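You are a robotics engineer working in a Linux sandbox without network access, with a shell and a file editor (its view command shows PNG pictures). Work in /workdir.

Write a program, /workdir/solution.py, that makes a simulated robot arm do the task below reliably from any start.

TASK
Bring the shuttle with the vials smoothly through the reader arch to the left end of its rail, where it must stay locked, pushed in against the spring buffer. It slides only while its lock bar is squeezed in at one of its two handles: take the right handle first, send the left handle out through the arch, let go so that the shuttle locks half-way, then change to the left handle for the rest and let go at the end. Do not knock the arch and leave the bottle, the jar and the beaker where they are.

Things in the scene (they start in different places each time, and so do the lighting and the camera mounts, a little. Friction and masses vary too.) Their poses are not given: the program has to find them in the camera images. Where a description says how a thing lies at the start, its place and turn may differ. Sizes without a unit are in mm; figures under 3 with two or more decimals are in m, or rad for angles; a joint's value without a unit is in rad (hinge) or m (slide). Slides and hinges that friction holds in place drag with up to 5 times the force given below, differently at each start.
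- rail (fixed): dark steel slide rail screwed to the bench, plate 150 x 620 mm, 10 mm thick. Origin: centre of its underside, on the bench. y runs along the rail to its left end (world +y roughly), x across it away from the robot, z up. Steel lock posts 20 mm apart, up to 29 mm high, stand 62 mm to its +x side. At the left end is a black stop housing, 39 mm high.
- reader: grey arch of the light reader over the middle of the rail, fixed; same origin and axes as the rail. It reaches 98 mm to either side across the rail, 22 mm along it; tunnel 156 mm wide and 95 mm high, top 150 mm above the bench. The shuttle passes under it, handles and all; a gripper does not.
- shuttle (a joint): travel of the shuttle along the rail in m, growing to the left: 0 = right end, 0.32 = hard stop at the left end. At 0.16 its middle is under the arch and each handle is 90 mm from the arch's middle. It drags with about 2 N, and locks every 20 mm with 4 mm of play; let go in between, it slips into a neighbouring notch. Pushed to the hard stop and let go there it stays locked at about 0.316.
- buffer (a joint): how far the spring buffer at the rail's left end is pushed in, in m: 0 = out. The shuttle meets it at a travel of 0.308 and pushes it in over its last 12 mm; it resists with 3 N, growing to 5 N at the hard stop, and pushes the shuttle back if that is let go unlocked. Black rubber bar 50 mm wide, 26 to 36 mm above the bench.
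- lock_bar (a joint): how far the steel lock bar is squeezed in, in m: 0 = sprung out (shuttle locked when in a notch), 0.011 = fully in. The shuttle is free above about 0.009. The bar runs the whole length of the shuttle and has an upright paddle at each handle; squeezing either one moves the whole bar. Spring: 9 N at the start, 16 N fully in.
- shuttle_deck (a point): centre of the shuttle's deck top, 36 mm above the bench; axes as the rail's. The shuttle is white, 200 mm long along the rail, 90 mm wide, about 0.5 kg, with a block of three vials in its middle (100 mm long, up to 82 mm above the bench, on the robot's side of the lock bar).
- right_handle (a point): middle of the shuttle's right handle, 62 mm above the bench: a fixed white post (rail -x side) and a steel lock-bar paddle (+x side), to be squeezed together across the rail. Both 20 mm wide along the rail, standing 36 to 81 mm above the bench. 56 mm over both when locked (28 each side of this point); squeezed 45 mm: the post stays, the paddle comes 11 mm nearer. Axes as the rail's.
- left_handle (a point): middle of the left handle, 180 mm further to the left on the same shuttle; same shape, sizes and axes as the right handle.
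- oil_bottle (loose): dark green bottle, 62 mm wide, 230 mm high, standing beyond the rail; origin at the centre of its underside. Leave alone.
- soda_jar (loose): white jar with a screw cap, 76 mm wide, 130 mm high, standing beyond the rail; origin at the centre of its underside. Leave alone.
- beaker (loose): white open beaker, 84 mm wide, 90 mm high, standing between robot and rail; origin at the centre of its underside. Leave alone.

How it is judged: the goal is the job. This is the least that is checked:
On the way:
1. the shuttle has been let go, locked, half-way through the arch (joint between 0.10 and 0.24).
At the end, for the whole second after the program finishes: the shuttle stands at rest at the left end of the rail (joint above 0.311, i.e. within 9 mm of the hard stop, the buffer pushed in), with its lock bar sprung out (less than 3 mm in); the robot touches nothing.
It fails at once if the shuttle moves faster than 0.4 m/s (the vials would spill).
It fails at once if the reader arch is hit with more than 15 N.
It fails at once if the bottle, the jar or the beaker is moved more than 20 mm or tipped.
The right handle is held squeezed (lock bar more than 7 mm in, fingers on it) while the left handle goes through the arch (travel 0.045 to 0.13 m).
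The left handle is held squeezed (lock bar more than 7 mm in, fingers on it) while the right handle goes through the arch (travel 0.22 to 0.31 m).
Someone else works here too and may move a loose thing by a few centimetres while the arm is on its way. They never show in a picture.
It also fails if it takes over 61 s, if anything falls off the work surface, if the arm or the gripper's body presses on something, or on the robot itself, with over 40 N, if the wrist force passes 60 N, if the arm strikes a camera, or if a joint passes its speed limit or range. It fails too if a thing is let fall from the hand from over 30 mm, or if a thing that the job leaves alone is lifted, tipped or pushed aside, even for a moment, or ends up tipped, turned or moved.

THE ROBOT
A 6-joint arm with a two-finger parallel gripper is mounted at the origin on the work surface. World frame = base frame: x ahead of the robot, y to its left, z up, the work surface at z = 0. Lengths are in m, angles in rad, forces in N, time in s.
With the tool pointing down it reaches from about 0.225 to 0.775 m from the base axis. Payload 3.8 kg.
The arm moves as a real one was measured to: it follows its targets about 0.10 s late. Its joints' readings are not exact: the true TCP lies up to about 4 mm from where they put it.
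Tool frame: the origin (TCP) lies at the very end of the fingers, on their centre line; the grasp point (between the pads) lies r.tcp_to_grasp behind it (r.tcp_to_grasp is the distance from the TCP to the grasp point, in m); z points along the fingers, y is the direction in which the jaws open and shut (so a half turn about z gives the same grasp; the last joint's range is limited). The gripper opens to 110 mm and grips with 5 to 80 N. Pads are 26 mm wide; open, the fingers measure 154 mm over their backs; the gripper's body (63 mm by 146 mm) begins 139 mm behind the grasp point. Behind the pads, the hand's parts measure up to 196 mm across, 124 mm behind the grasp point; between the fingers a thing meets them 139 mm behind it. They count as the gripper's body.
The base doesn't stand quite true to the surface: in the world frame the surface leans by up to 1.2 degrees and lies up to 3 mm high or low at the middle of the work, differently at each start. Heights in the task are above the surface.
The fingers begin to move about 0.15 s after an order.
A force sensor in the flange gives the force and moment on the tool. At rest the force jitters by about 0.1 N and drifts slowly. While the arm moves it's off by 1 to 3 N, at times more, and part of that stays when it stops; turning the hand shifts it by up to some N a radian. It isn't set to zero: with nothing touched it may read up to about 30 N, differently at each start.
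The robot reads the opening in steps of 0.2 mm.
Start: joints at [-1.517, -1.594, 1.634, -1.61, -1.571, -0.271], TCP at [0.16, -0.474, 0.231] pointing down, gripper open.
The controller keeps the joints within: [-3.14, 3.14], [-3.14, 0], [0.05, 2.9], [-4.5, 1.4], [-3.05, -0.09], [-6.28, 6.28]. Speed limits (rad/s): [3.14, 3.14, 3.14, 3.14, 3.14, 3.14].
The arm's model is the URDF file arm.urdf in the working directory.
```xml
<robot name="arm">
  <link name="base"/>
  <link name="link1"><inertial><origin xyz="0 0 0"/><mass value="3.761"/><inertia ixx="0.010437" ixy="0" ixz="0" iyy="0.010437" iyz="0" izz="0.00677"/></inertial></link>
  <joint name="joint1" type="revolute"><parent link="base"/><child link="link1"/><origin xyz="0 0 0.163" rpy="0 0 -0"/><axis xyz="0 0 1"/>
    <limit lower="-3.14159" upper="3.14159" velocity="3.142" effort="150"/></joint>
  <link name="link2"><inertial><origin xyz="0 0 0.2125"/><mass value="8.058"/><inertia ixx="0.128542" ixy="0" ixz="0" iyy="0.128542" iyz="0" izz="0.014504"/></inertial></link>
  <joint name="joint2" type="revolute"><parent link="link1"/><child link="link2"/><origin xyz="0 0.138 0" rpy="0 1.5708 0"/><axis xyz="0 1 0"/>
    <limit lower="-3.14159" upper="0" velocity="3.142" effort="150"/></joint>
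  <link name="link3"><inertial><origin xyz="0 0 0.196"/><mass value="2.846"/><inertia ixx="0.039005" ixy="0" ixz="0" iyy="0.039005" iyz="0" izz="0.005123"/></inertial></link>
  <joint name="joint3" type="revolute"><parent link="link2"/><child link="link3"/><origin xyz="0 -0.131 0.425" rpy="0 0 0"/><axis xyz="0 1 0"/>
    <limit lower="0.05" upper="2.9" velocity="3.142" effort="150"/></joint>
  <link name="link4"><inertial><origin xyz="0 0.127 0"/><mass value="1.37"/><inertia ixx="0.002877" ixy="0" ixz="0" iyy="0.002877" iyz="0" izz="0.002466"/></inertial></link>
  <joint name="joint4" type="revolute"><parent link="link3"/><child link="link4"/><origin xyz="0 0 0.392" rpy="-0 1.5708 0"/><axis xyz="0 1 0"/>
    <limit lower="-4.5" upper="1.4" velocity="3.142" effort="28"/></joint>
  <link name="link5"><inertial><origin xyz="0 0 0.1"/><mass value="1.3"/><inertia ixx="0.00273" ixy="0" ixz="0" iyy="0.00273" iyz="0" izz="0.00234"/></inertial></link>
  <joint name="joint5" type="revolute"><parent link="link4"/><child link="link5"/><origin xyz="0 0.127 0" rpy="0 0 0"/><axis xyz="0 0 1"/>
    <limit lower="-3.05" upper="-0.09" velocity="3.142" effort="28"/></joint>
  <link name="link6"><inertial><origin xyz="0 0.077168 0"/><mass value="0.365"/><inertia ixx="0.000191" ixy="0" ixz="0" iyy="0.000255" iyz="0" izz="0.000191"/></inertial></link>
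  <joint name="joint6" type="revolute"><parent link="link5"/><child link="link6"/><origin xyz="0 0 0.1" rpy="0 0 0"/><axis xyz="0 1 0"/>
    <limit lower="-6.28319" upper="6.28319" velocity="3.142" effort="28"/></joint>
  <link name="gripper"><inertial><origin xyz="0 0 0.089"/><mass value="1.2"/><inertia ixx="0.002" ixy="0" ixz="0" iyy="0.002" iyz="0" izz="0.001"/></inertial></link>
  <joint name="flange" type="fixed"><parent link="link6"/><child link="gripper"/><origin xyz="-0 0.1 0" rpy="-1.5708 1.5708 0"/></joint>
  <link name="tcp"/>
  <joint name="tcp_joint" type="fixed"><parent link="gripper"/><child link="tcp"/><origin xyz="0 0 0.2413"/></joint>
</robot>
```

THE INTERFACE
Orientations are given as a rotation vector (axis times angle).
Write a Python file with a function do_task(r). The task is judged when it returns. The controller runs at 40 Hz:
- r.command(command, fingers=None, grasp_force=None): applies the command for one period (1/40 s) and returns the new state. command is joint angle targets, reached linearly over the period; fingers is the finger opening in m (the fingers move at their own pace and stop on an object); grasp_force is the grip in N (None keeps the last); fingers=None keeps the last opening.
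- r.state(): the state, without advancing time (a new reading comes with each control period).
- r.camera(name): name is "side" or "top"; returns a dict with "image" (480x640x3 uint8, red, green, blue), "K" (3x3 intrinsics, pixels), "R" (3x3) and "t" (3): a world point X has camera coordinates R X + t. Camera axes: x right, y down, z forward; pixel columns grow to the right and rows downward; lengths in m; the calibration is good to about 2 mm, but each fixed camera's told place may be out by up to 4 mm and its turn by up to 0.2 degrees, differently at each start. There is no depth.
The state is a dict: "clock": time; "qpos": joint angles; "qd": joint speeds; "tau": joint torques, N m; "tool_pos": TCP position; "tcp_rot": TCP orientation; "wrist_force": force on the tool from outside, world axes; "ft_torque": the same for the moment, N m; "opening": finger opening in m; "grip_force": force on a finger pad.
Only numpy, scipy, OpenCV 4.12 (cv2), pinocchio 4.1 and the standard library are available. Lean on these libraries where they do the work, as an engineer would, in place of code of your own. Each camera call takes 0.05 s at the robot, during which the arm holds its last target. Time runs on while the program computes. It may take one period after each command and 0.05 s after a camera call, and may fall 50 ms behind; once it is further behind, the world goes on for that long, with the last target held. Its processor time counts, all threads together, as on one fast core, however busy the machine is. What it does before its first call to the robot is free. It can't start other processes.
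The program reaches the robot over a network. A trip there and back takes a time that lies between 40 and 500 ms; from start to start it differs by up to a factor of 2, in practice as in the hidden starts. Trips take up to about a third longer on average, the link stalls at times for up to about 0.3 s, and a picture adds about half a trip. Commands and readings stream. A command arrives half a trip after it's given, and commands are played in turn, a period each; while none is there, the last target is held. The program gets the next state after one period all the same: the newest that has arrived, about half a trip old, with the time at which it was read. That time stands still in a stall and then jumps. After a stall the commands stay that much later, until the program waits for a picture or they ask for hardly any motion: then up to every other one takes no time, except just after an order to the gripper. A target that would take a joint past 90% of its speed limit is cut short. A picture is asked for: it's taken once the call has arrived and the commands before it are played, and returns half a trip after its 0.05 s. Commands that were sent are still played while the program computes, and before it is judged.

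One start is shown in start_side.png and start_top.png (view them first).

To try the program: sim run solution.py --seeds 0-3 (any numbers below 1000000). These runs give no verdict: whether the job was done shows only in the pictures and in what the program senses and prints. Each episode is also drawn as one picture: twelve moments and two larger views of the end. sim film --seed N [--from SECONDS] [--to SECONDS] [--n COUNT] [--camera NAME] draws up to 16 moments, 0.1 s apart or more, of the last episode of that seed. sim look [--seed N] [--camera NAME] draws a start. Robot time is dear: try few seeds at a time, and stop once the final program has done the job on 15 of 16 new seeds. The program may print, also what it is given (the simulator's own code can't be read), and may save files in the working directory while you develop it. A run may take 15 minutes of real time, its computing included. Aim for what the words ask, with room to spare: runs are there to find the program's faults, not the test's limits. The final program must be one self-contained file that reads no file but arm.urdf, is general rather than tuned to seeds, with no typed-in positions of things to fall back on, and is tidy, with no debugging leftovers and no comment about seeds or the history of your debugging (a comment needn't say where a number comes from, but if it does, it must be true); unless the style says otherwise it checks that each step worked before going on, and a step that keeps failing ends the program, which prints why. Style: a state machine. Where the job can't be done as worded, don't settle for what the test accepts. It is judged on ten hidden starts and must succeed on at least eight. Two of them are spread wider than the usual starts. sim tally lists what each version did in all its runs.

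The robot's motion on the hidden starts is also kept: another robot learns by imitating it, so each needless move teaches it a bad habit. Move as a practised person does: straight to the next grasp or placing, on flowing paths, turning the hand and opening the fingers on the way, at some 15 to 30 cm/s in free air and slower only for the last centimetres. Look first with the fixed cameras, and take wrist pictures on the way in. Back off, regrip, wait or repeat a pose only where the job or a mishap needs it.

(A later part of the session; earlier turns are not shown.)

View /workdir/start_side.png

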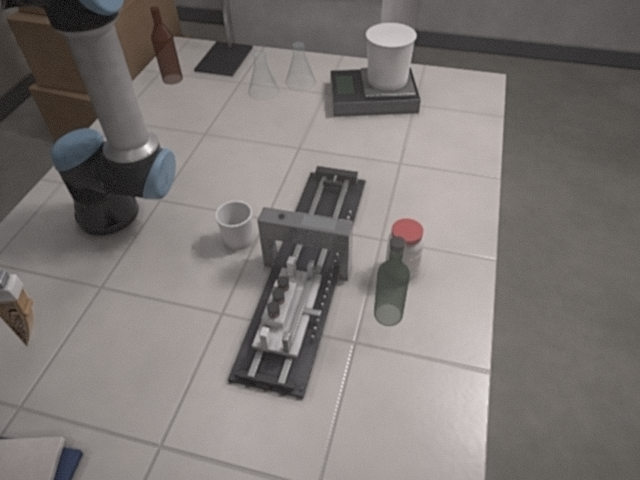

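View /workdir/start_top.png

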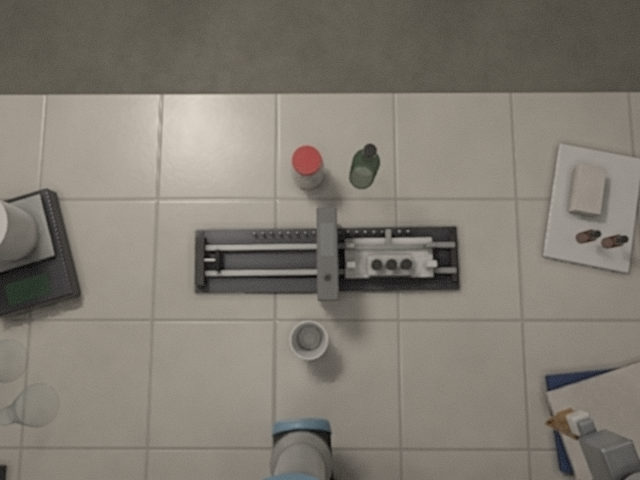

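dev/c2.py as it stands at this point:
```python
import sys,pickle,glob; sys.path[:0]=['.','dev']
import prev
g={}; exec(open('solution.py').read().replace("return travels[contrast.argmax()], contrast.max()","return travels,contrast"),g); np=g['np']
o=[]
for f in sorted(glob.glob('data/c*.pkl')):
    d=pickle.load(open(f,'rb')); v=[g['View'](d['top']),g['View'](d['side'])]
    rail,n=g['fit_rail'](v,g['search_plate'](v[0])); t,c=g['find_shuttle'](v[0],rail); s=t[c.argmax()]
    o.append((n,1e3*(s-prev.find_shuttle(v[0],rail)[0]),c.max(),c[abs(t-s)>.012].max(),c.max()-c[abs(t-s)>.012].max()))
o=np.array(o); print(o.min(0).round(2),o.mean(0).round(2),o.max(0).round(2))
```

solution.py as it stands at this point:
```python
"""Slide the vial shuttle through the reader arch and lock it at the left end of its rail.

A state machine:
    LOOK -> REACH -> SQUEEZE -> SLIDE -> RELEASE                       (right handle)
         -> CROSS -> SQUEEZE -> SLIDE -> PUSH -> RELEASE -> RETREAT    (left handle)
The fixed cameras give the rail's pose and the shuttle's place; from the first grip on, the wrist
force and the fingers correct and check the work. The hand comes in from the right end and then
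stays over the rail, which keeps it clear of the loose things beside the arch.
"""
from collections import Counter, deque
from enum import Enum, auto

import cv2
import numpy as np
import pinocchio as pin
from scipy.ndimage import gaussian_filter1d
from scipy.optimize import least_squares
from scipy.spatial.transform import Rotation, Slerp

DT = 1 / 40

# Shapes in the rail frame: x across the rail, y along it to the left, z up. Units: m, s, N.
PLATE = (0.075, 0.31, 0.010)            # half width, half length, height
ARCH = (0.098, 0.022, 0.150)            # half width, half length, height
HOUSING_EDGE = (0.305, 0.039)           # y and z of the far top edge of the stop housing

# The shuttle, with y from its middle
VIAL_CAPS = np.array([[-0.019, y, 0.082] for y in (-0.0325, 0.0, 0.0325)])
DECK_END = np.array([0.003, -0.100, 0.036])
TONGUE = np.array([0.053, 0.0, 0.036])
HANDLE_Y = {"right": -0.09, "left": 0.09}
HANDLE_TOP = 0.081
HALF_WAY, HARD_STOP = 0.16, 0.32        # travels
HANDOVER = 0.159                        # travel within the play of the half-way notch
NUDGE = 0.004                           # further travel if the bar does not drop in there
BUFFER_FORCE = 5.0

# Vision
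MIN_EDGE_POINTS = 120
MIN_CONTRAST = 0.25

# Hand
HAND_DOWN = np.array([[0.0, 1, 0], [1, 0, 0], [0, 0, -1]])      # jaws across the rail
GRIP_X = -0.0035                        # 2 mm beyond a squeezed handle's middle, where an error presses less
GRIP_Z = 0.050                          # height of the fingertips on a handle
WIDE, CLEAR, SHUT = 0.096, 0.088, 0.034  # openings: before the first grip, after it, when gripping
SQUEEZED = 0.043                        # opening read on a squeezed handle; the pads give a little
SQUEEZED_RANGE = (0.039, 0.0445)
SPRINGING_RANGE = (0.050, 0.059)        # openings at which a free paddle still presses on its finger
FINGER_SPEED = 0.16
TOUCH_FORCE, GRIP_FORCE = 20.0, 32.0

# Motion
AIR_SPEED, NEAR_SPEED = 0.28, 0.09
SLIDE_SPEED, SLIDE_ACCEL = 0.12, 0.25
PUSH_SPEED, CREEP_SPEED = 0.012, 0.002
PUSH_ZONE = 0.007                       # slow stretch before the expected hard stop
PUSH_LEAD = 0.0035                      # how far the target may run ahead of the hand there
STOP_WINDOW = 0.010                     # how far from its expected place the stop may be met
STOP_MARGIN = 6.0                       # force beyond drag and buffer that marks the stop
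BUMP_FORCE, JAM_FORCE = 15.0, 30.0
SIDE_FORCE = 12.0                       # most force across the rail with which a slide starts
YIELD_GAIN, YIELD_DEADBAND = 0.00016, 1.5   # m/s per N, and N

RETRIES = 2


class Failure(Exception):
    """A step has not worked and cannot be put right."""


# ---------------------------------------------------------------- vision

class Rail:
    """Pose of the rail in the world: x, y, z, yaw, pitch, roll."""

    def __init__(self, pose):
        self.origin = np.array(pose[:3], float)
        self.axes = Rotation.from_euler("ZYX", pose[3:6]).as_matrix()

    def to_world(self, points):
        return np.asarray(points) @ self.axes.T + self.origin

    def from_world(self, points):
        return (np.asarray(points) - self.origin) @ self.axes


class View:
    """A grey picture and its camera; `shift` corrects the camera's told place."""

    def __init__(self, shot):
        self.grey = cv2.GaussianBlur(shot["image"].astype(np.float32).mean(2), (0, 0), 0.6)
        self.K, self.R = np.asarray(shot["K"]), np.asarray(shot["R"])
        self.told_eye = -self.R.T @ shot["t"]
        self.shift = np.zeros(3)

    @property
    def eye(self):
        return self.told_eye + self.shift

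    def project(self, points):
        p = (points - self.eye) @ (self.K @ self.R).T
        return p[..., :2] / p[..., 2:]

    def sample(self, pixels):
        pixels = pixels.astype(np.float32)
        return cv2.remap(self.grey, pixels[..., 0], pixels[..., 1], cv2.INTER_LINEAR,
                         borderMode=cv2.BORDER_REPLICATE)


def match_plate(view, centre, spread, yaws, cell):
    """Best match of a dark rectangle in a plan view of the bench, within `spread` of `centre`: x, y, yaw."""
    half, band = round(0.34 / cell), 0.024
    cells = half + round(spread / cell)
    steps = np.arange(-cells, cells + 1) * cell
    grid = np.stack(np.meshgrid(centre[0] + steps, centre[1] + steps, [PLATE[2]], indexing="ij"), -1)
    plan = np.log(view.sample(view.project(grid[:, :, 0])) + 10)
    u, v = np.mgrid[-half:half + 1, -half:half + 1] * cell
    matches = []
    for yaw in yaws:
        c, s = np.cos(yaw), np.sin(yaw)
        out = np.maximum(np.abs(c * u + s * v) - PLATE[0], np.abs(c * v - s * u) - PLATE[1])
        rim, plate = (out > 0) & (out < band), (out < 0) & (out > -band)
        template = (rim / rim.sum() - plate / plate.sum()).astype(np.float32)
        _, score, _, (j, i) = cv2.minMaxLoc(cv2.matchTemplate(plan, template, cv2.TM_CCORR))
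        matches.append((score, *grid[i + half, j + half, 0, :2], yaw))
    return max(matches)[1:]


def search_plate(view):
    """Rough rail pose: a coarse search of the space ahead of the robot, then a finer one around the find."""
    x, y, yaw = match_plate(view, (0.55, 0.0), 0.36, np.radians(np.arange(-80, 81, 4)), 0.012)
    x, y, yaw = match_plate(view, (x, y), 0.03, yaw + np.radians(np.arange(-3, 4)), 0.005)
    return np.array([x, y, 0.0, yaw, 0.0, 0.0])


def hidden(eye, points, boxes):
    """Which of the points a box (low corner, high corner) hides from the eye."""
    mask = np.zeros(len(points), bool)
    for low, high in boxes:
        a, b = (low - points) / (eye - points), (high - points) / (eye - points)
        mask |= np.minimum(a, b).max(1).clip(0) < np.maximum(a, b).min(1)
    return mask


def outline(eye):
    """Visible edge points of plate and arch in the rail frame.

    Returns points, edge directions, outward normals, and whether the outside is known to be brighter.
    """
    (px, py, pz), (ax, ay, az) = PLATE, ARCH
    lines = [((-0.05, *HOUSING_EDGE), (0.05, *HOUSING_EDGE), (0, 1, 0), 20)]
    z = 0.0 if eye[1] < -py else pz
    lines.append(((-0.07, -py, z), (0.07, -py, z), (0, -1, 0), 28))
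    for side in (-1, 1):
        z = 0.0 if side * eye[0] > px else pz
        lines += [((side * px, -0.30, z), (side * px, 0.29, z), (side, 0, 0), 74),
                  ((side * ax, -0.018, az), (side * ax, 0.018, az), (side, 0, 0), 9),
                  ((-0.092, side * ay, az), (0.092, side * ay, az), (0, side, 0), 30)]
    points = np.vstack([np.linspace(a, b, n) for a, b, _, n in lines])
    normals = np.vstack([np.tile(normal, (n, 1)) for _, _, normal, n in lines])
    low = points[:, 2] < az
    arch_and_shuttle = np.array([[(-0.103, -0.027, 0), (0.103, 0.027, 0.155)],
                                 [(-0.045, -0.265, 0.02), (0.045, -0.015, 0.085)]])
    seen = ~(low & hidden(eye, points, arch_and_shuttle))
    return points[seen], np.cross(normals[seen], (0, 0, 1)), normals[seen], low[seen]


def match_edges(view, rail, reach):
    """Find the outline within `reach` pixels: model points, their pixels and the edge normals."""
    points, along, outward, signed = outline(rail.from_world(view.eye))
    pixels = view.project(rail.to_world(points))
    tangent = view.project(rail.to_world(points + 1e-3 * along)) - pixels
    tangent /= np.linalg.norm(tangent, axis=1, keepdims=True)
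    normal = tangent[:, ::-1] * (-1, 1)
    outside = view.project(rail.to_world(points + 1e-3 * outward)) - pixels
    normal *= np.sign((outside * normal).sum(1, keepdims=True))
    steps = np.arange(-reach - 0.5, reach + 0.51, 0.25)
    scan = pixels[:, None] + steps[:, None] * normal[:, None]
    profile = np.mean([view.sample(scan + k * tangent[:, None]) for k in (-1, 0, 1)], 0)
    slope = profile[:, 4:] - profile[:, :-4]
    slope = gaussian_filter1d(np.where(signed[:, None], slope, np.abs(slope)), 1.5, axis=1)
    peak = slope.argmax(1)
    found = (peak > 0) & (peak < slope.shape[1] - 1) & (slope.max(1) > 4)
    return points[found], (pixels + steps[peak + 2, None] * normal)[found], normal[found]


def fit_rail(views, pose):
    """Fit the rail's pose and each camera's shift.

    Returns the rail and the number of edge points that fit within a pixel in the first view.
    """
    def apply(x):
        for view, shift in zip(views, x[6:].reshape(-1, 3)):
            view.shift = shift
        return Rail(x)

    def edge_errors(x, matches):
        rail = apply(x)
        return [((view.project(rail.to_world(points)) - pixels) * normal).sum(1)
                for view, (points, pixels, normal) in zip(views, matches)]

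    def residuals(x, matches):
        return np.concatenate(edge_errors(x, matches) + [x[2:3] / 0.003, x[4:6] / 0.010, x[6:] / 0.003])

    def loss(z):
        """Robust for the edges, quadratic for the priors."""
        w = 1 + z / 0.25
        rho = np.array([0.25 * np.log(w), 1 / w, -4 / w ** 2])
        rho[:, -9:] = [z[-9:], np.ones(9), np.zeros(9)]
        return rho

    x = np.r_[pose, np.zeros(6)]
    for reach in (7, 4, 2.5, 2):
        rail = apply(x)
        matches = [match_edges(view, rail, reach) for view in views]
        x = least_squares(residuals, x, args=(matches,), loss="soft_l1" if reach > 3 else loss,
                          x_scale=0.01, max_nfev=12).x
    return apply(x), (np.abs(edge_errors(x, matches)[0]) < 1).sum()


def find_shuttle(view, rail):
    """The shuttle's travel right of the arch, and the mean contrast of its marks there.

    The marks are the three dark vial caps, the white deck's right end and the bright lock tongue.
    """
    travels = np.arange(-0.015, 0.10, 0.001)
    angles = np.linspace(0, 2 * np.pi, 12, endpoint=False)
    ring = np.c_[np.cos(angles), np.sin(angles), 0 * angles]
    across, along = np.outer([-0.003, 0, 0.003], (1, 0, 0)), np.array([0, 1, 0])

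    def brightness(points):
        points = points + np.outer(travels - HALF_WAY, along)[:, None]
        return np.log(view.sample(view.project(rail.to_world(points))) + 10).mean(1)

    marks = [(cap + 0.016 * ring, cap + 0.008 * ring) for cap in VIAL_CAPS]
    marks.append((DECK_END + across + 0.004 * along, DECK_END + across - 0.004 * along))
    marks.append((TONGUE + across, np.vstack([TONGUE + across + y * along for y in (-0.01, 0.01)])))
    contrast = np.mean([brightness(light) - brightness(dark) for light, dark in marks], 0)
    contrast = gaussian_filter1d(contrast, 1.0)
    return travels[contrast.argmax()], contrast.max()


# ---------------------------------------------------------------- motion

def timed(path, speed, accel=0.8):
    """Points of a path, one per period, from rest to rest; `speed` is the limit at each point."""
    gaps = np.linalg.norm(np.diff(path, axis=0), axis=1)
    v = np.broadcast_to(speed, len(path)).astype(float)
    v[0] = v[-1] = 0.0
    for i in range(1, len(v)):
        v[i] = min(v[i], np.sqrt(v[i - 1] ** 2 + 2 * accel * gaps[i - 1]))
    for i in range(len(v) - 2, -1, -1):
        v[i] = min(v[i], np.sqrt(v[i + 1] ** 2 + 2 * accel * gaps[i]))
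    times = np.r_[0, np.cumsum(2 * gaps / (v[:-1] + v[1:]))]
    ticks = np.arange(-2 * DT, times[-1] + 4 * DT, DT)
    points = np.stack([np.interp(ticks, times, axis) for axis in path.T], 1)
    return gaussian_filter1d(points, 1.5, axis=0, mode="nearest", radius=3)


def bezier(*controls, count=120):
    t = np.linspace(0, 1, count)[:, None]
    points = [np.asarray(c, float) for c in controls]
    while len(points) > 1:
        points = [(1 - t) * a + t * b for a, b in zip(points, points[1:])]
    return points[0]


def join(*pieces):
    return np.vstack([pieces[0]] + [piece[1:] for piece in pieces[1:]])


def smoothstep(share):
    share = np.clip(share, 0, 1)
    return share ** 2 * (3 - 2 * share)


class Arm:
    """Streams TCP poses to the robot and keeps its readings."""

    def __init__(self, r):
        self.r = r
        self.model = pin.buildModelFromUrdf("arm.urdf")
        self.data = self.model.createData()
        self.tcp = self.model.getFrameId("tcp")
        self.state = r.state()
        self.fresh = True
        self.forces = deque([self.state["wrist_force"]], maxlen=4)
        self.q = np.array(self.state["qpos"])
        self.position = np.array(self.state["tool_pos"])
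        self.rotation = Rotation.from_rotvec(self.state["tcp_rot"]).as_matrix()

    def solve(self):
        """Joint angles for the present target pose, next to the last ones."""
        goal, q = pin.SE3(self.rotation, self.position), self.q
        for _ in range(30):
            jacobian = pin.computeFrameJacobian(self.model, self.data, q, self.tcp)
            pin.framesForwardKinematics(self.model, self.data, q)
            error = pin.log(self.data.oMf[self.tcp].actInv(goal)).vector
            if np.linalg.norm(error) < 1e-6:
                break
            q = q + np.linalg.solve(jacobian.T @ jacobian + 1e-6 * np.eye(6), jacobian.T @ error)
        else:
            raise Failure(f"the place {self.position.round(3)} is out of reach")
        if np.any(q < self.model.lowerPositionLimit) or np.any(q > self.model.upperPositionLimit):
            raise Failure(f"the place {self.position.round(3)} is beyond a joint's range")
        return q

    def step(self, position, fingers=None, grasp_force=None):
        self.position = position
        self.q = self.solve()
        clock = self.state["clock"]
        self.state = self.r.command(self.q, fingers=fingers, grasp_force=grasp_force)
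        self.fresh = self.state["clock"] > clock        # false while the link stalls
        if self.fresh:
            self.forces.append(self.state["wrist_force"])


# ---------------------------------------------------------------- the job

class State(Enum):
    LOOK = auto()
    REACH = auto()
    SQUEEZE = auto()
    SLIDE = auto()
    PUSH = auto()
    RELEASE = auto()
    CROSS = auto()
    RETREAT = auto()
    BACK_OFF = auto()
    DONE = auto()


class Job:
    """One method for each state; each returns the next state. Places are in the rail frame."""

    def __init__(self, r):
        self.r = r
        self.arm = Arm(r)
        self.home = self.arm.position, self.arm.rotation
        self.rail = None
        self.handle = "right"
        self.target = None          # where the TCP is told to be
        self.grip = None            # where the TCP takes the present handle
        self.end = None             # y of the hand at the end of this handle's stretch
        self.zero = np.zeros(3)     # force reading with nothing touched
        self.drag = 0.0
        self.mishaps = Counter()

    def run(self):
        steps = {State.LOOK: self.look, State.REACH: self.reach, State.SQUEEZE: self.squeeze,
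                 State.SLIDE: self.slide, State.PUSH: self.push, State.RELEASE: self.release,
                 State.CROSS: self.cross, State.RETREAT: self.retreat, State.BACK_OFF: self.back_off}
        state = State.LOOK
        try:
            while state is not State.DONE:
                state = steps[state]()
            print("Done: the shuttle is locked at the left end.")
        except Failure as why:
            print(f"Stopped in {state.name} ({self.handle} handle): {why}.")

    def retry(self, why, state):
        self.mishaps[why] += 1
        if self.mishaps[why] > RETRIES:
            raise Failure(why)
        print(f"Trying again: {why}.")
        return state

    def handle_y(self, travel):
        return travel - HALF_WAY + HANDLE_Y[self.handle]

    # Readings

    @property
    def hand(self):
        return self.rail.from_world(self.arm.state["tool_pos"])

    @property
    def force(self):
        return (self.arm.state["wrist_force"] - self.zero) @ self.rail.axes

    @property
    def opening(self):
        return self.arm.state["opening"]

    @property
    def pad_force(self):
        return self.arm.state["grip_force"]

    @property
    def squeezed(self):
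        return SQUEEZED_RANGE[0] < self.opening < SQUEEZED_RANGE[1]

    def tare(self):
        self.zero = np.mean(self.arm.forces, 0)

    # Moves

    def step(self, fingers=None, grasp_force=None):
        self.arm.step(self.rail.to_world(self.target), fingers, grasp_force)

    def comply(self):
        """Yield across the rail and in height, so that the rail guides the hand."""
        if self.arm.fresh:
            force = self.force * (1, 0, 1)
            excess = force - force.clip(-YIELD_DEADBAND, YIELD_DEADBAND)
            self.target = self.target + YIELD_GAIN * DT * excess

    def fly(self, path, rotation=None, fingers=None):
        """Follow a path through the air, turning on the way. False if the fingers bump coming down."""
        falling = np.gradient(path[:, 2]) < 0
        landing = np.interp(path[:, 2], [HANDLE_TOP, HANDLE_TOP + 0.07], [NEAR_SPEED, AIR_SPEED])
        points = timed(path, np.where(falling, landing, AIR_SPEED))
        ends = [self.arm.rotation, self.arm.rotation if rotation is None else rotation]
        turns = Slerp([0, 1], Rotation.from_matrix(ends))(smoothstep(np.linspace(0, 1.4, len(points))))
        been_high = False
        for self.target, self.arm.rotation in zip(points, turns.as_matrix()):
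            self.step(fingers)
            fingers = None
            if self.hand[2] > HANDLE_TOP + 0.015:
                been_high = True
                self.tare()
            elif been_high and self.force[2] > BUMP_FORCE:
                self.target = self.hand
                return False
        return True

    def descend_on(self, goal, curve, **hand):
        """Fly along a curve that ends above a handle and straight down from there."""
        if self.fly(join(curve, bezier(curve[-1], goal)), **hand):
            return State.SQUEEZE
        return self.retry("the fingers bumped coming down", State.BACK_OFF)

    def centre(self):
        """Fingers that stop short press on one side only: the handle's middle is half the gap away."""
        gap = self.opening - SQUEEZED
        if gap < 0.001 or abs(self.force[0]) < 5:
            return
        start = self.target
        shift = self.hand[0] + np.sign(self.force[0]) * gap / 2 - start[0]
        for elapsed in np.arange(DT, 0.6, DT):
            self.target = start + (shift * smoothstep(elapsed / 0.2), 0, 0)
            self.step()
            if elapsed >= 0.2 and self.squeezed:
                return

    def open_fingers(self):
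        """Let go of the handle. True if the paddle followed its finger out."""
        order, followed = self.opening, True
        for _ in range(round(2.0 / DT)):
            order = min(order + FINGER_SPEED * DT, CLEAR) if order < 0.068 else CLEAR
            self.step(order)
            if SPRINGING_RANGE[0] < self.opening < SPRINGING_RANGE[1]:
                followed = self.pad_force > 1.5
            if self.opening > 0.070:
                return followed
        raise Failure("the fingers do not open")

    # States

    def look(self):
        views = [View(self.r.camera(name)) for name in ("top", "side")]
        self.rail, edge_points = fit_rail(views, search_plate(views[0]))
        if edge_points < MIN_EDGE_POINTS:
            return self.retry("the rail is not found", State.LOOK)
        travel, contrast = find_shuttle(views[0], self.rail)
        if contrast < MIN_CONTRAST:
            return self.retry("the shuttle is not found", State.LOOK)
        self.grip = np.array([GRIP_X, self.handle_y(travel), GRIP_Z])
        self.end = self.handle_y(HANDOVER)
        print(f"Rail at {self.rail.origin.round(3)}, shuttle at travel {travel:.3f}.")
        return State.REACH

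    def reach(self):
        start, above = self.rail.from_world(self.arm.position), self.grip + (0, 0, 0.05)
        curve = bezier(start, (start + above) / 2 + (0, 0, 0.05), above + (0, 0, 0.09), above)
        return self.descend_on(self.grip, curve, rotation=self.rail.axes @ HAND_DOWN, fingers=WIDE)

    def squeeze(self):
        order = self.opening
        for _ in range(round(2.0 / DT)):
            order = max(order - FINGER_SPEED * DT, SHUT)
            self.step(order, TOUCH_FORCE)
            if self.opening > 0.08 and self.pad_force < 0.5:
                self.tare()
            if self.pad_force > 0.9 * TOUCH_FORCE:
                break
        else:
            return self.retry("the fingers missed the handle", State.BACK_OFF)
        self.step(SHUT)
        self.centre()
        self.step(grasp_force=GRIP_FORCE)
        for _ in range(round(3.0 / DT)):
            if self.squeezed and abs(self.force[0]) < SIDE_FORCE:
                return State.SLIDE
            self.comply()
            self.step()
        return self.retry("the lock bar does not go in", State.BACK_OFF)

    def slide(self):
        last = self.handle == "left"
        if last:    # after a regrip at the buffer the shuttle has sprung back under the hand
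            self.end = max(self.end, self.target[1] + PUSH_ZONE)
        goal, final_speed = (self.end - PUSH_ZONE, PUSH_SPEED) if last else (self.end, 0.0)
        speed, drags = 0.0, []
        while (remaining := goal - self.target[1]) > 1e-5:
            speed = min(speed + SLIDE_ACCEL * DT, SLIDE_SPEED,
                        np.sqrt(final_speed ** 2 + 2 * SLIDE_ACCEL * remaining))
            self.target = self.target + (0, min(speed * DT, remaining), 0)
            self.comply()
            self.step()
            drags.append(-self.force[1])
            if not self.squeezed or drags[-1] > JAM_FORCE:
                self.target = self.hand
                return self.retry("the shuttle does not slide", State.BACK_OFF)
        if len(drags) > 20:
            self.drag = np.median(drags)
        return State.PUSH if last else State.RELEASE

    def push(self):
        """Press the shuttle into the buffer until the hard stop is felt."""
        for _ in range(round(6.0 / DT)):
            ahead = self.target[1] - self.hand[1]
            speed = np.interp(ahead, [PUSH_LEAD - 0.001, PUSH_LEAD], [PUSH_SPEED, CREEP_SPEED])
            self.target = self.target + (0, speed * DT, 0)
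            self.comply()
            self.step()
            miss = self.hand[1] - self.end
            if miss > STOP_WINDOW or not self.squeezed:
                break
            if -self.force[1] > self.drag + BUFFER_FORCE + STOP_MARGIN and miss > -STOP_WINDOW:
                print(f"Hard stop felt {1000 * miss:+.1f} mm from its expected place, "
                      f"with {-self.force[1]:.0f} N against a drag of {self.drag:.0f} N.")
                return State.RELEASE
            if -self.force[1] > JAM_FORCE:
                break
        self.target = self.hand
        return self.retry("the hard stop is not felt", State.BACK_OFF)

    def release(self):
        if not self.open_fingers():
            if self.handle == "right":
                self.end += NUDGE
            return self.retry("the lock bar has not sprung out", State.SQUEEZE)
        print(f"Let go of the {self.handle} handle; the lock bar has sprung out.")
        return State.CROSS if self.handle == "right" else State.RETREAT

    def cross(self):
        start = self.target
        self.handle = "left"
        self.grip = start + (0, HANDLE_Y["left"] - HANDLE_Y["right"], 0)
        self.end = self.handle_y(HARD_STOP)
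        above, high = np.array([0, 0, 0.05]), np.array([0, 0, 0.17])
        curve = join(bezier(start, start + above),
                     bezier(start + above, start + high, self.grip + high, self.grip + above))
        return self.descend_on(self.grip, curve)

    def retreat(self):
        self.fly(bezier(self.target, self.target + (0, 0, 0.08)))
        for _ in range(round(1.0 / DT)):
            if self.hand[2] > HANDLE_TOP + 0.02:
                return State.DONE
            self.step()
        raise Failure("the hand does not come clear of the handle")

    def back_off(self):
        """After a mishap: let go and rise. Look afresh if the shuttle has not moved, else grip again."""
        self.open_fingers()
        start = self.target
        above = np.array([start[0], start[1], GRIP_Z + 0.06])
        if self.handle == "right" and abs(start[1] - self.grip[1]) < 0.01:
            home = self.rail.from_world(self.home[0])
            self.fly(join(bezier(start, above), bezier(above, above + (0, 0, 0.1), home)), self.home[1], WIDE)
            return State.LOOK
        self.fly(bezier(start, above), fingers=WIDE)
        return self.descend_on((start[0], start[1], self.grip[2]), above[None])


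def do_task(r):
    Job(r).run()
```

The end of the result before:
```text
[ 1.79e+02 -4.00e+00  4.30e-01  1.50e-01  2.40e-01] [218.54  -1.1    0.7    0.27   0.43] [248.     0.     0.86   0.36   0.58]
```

```bash
cd /workdir; sed -i 's/DECK_END + across + 0.004 \* along, DECK_END + across - 0.004 \* along/DECK_END + across + 0.006 * along, DECK_END + across - 0.010 * along/; s/^MIN_CONTRAST = 0.25/MIN_CONTRAST = 0.3/' solution.py; python3 dev/c2.py; sim run solution.py --seeds 200-207
```

```text
[ 1.79e+02 -4.00e+00  4.40e-01  2.00e-01  1.50e-01] [ 2.1854e+02 -8.0000e-02  7.3000e-01  2.9000e-01  4.4000e-01] [248.     3.     0.93   0.41   0.65]
seed 200: ran (14.62 s)
  peaks (forces smoothed over 0.04 s; joint_speed as a share of its limit): {'wrist_N': 23.72, 'joint_speed': 0.22}
  printed:
    Rail at [ 0.51   0.148 -0.002], shuttle at travel 0.037.
    Let go of the right handle; the lock bar has sprung out.
    Hard stop felt +1.9 mm from its expected place, with 21 N against a drag of 9 N.
    Let go of the left handle; the lock bar has sprung out.
    Done: the shuttle is locked at the left end.
seed 201: ran (15.12 s)
  peaks (forces smoothed over 0.04 s; joint_speed as a share of its limit): {'wrist_N': 21.27, 'joint_speed': 0.2}
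  printed:
    Rail at [ 0.608  0.06  -0.002], shuttle at travel 0.038.
    Let go of the right handle; the lock bar has sprung out.
    Hard stop felt +1.2 mm from its expected place, with 17 N against a drag of 5 N.
    Let go of the left handle; the lock bar has sprung out.
    Done: the shuttle is locked at the left end.
seed 202: ran (15.39 s, 0.05 s of it while the program computed)
  peaks (forces smoothed over 0.04 s; joint_speed as a share of its limit): {'wrist_N': 24.98, 'joint_speed': 0.25}
  printed:
    Rail at [ 0.504 -0.024 -0.001], shuttle at travel 0.001.
    Let go of the right handle; the lock bar has sprung out.
    Hard stop felt +2.3 mm from its expected place, with 21 N against a drag of 9 N.
    Let go of the left handle; the lock bar has sprung out.
    Done: the shuttle is locked at the left end.
seed 203: ran (15.66 s, 0.05 s of it while the program computed)
  peaks (forces smoothed over 0.04 s; joint_speed as a share of its limit): {'wrist_N': 24.49, 'joint_speed': 0.33}
  printed:
    Rail at [ 0.611  0.053 -0.001], shuttle at travel 0.016.
    Let go of the right handle; the lock bar has sprung out.
    Hard stop felt +0.9 mm from its expected place, with 18 N against a drag of 7 N.
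    Let go of the left handle; the lock bar has sprung out.
    Done: the shuttle is locked at the left end.
seed 204: ran (14.79 s)
  peaks (forces smoothed over 0.04 s; joint_speed as a share of its limit): {'wrist_N': 24.26, 'joint_speed': 0.29}
  printed:
    Rail at [ 0.473  0.027 -0.001], shuttle at travel 0.001.
    Let go of the right handle; the lock bar has sprung out.
    Hard stop felt +0.6 mm from its expected place, with 15 N against a drag of 3 N.
    Let go of the left handle; the lock bar has sprung out.
    Done: the shuttle is locked at the left end.
seed 205: ran (14.72 s)
  peaks (forces smoothed over 0.04 s; joint_speed as a share of its limit): {'wrist_N': 21.8, 'joint_speed': 0.26}
  printed:
    Rail at [ 0.57  -0.077 -0.002], shuttle at travel 0.020.
    Let go of the right handle; the lock bar has sprung out.
    Hard stop felt +0.0 mm from its expected place, with 17 N against a drag of 4 N.
    Let go of the left handle; the lock bar has sprung out.
    Done: the shuttle is locked at the left end.
seed 206: ran (15.28 s)
  peaks (forces smoothed over 0.04 s; joint_speed as a share of its limit): {'wrist_N': 23.2, 'joint_speed': 0.33}
  printed:
    Rail at [ 0.648 -0.003 -0.003], shuttle at travel 0.039.
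    Let go of the right handle; the lock bar has sprung out.
    Hard stop felt +1.2 mm from its expected place, with 15 N against a drag of 4 N.
    Let go of the left handle; the lock bar has sprung out.
    Done: the shuttle is locked at the left end.
seed 207: ran (15.07 s, 0.05 s of it while the program computed)
  peaks (forces smoothed over 0.04 s; joint_speed as a share of its limit): {'wrist_N': 23.76, 'joint_speed': 0.37}
  printed:
    Rail at [ 0.542 -0.026 -0.   ], shuttle at travel 0.041.
    Let go of the right handle; the lock bar has sprung out.
    Hard stop felt +1.5 mm from its expected place, with 17 N against a drag of 6 N.
    Let go of the left handle; the lock bar has sprung out.
    Done: the shuttle is locked at the left end.
seed 200 drawn, picture: /workdir/pics/film_65_200.png
seed 201 drawn, picture: /workdir/pics/film_65_201.png
seed 202 drawn, picture: /workdir/pics/film_65_202.png
seed 203 drawn, picture: /workdir/pics/film_65_203.png
seed 204 drawn, picture: /workdir/pics/film_65_204.png
seed 205 drawn, picture: /workdir/pics/film_65_205.png
seed 206 drawn, picture: /workdir/pics/film_65_206.png
seed 207 drawn, picture: /workdir/pics/film_65_207.png
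8 run
```

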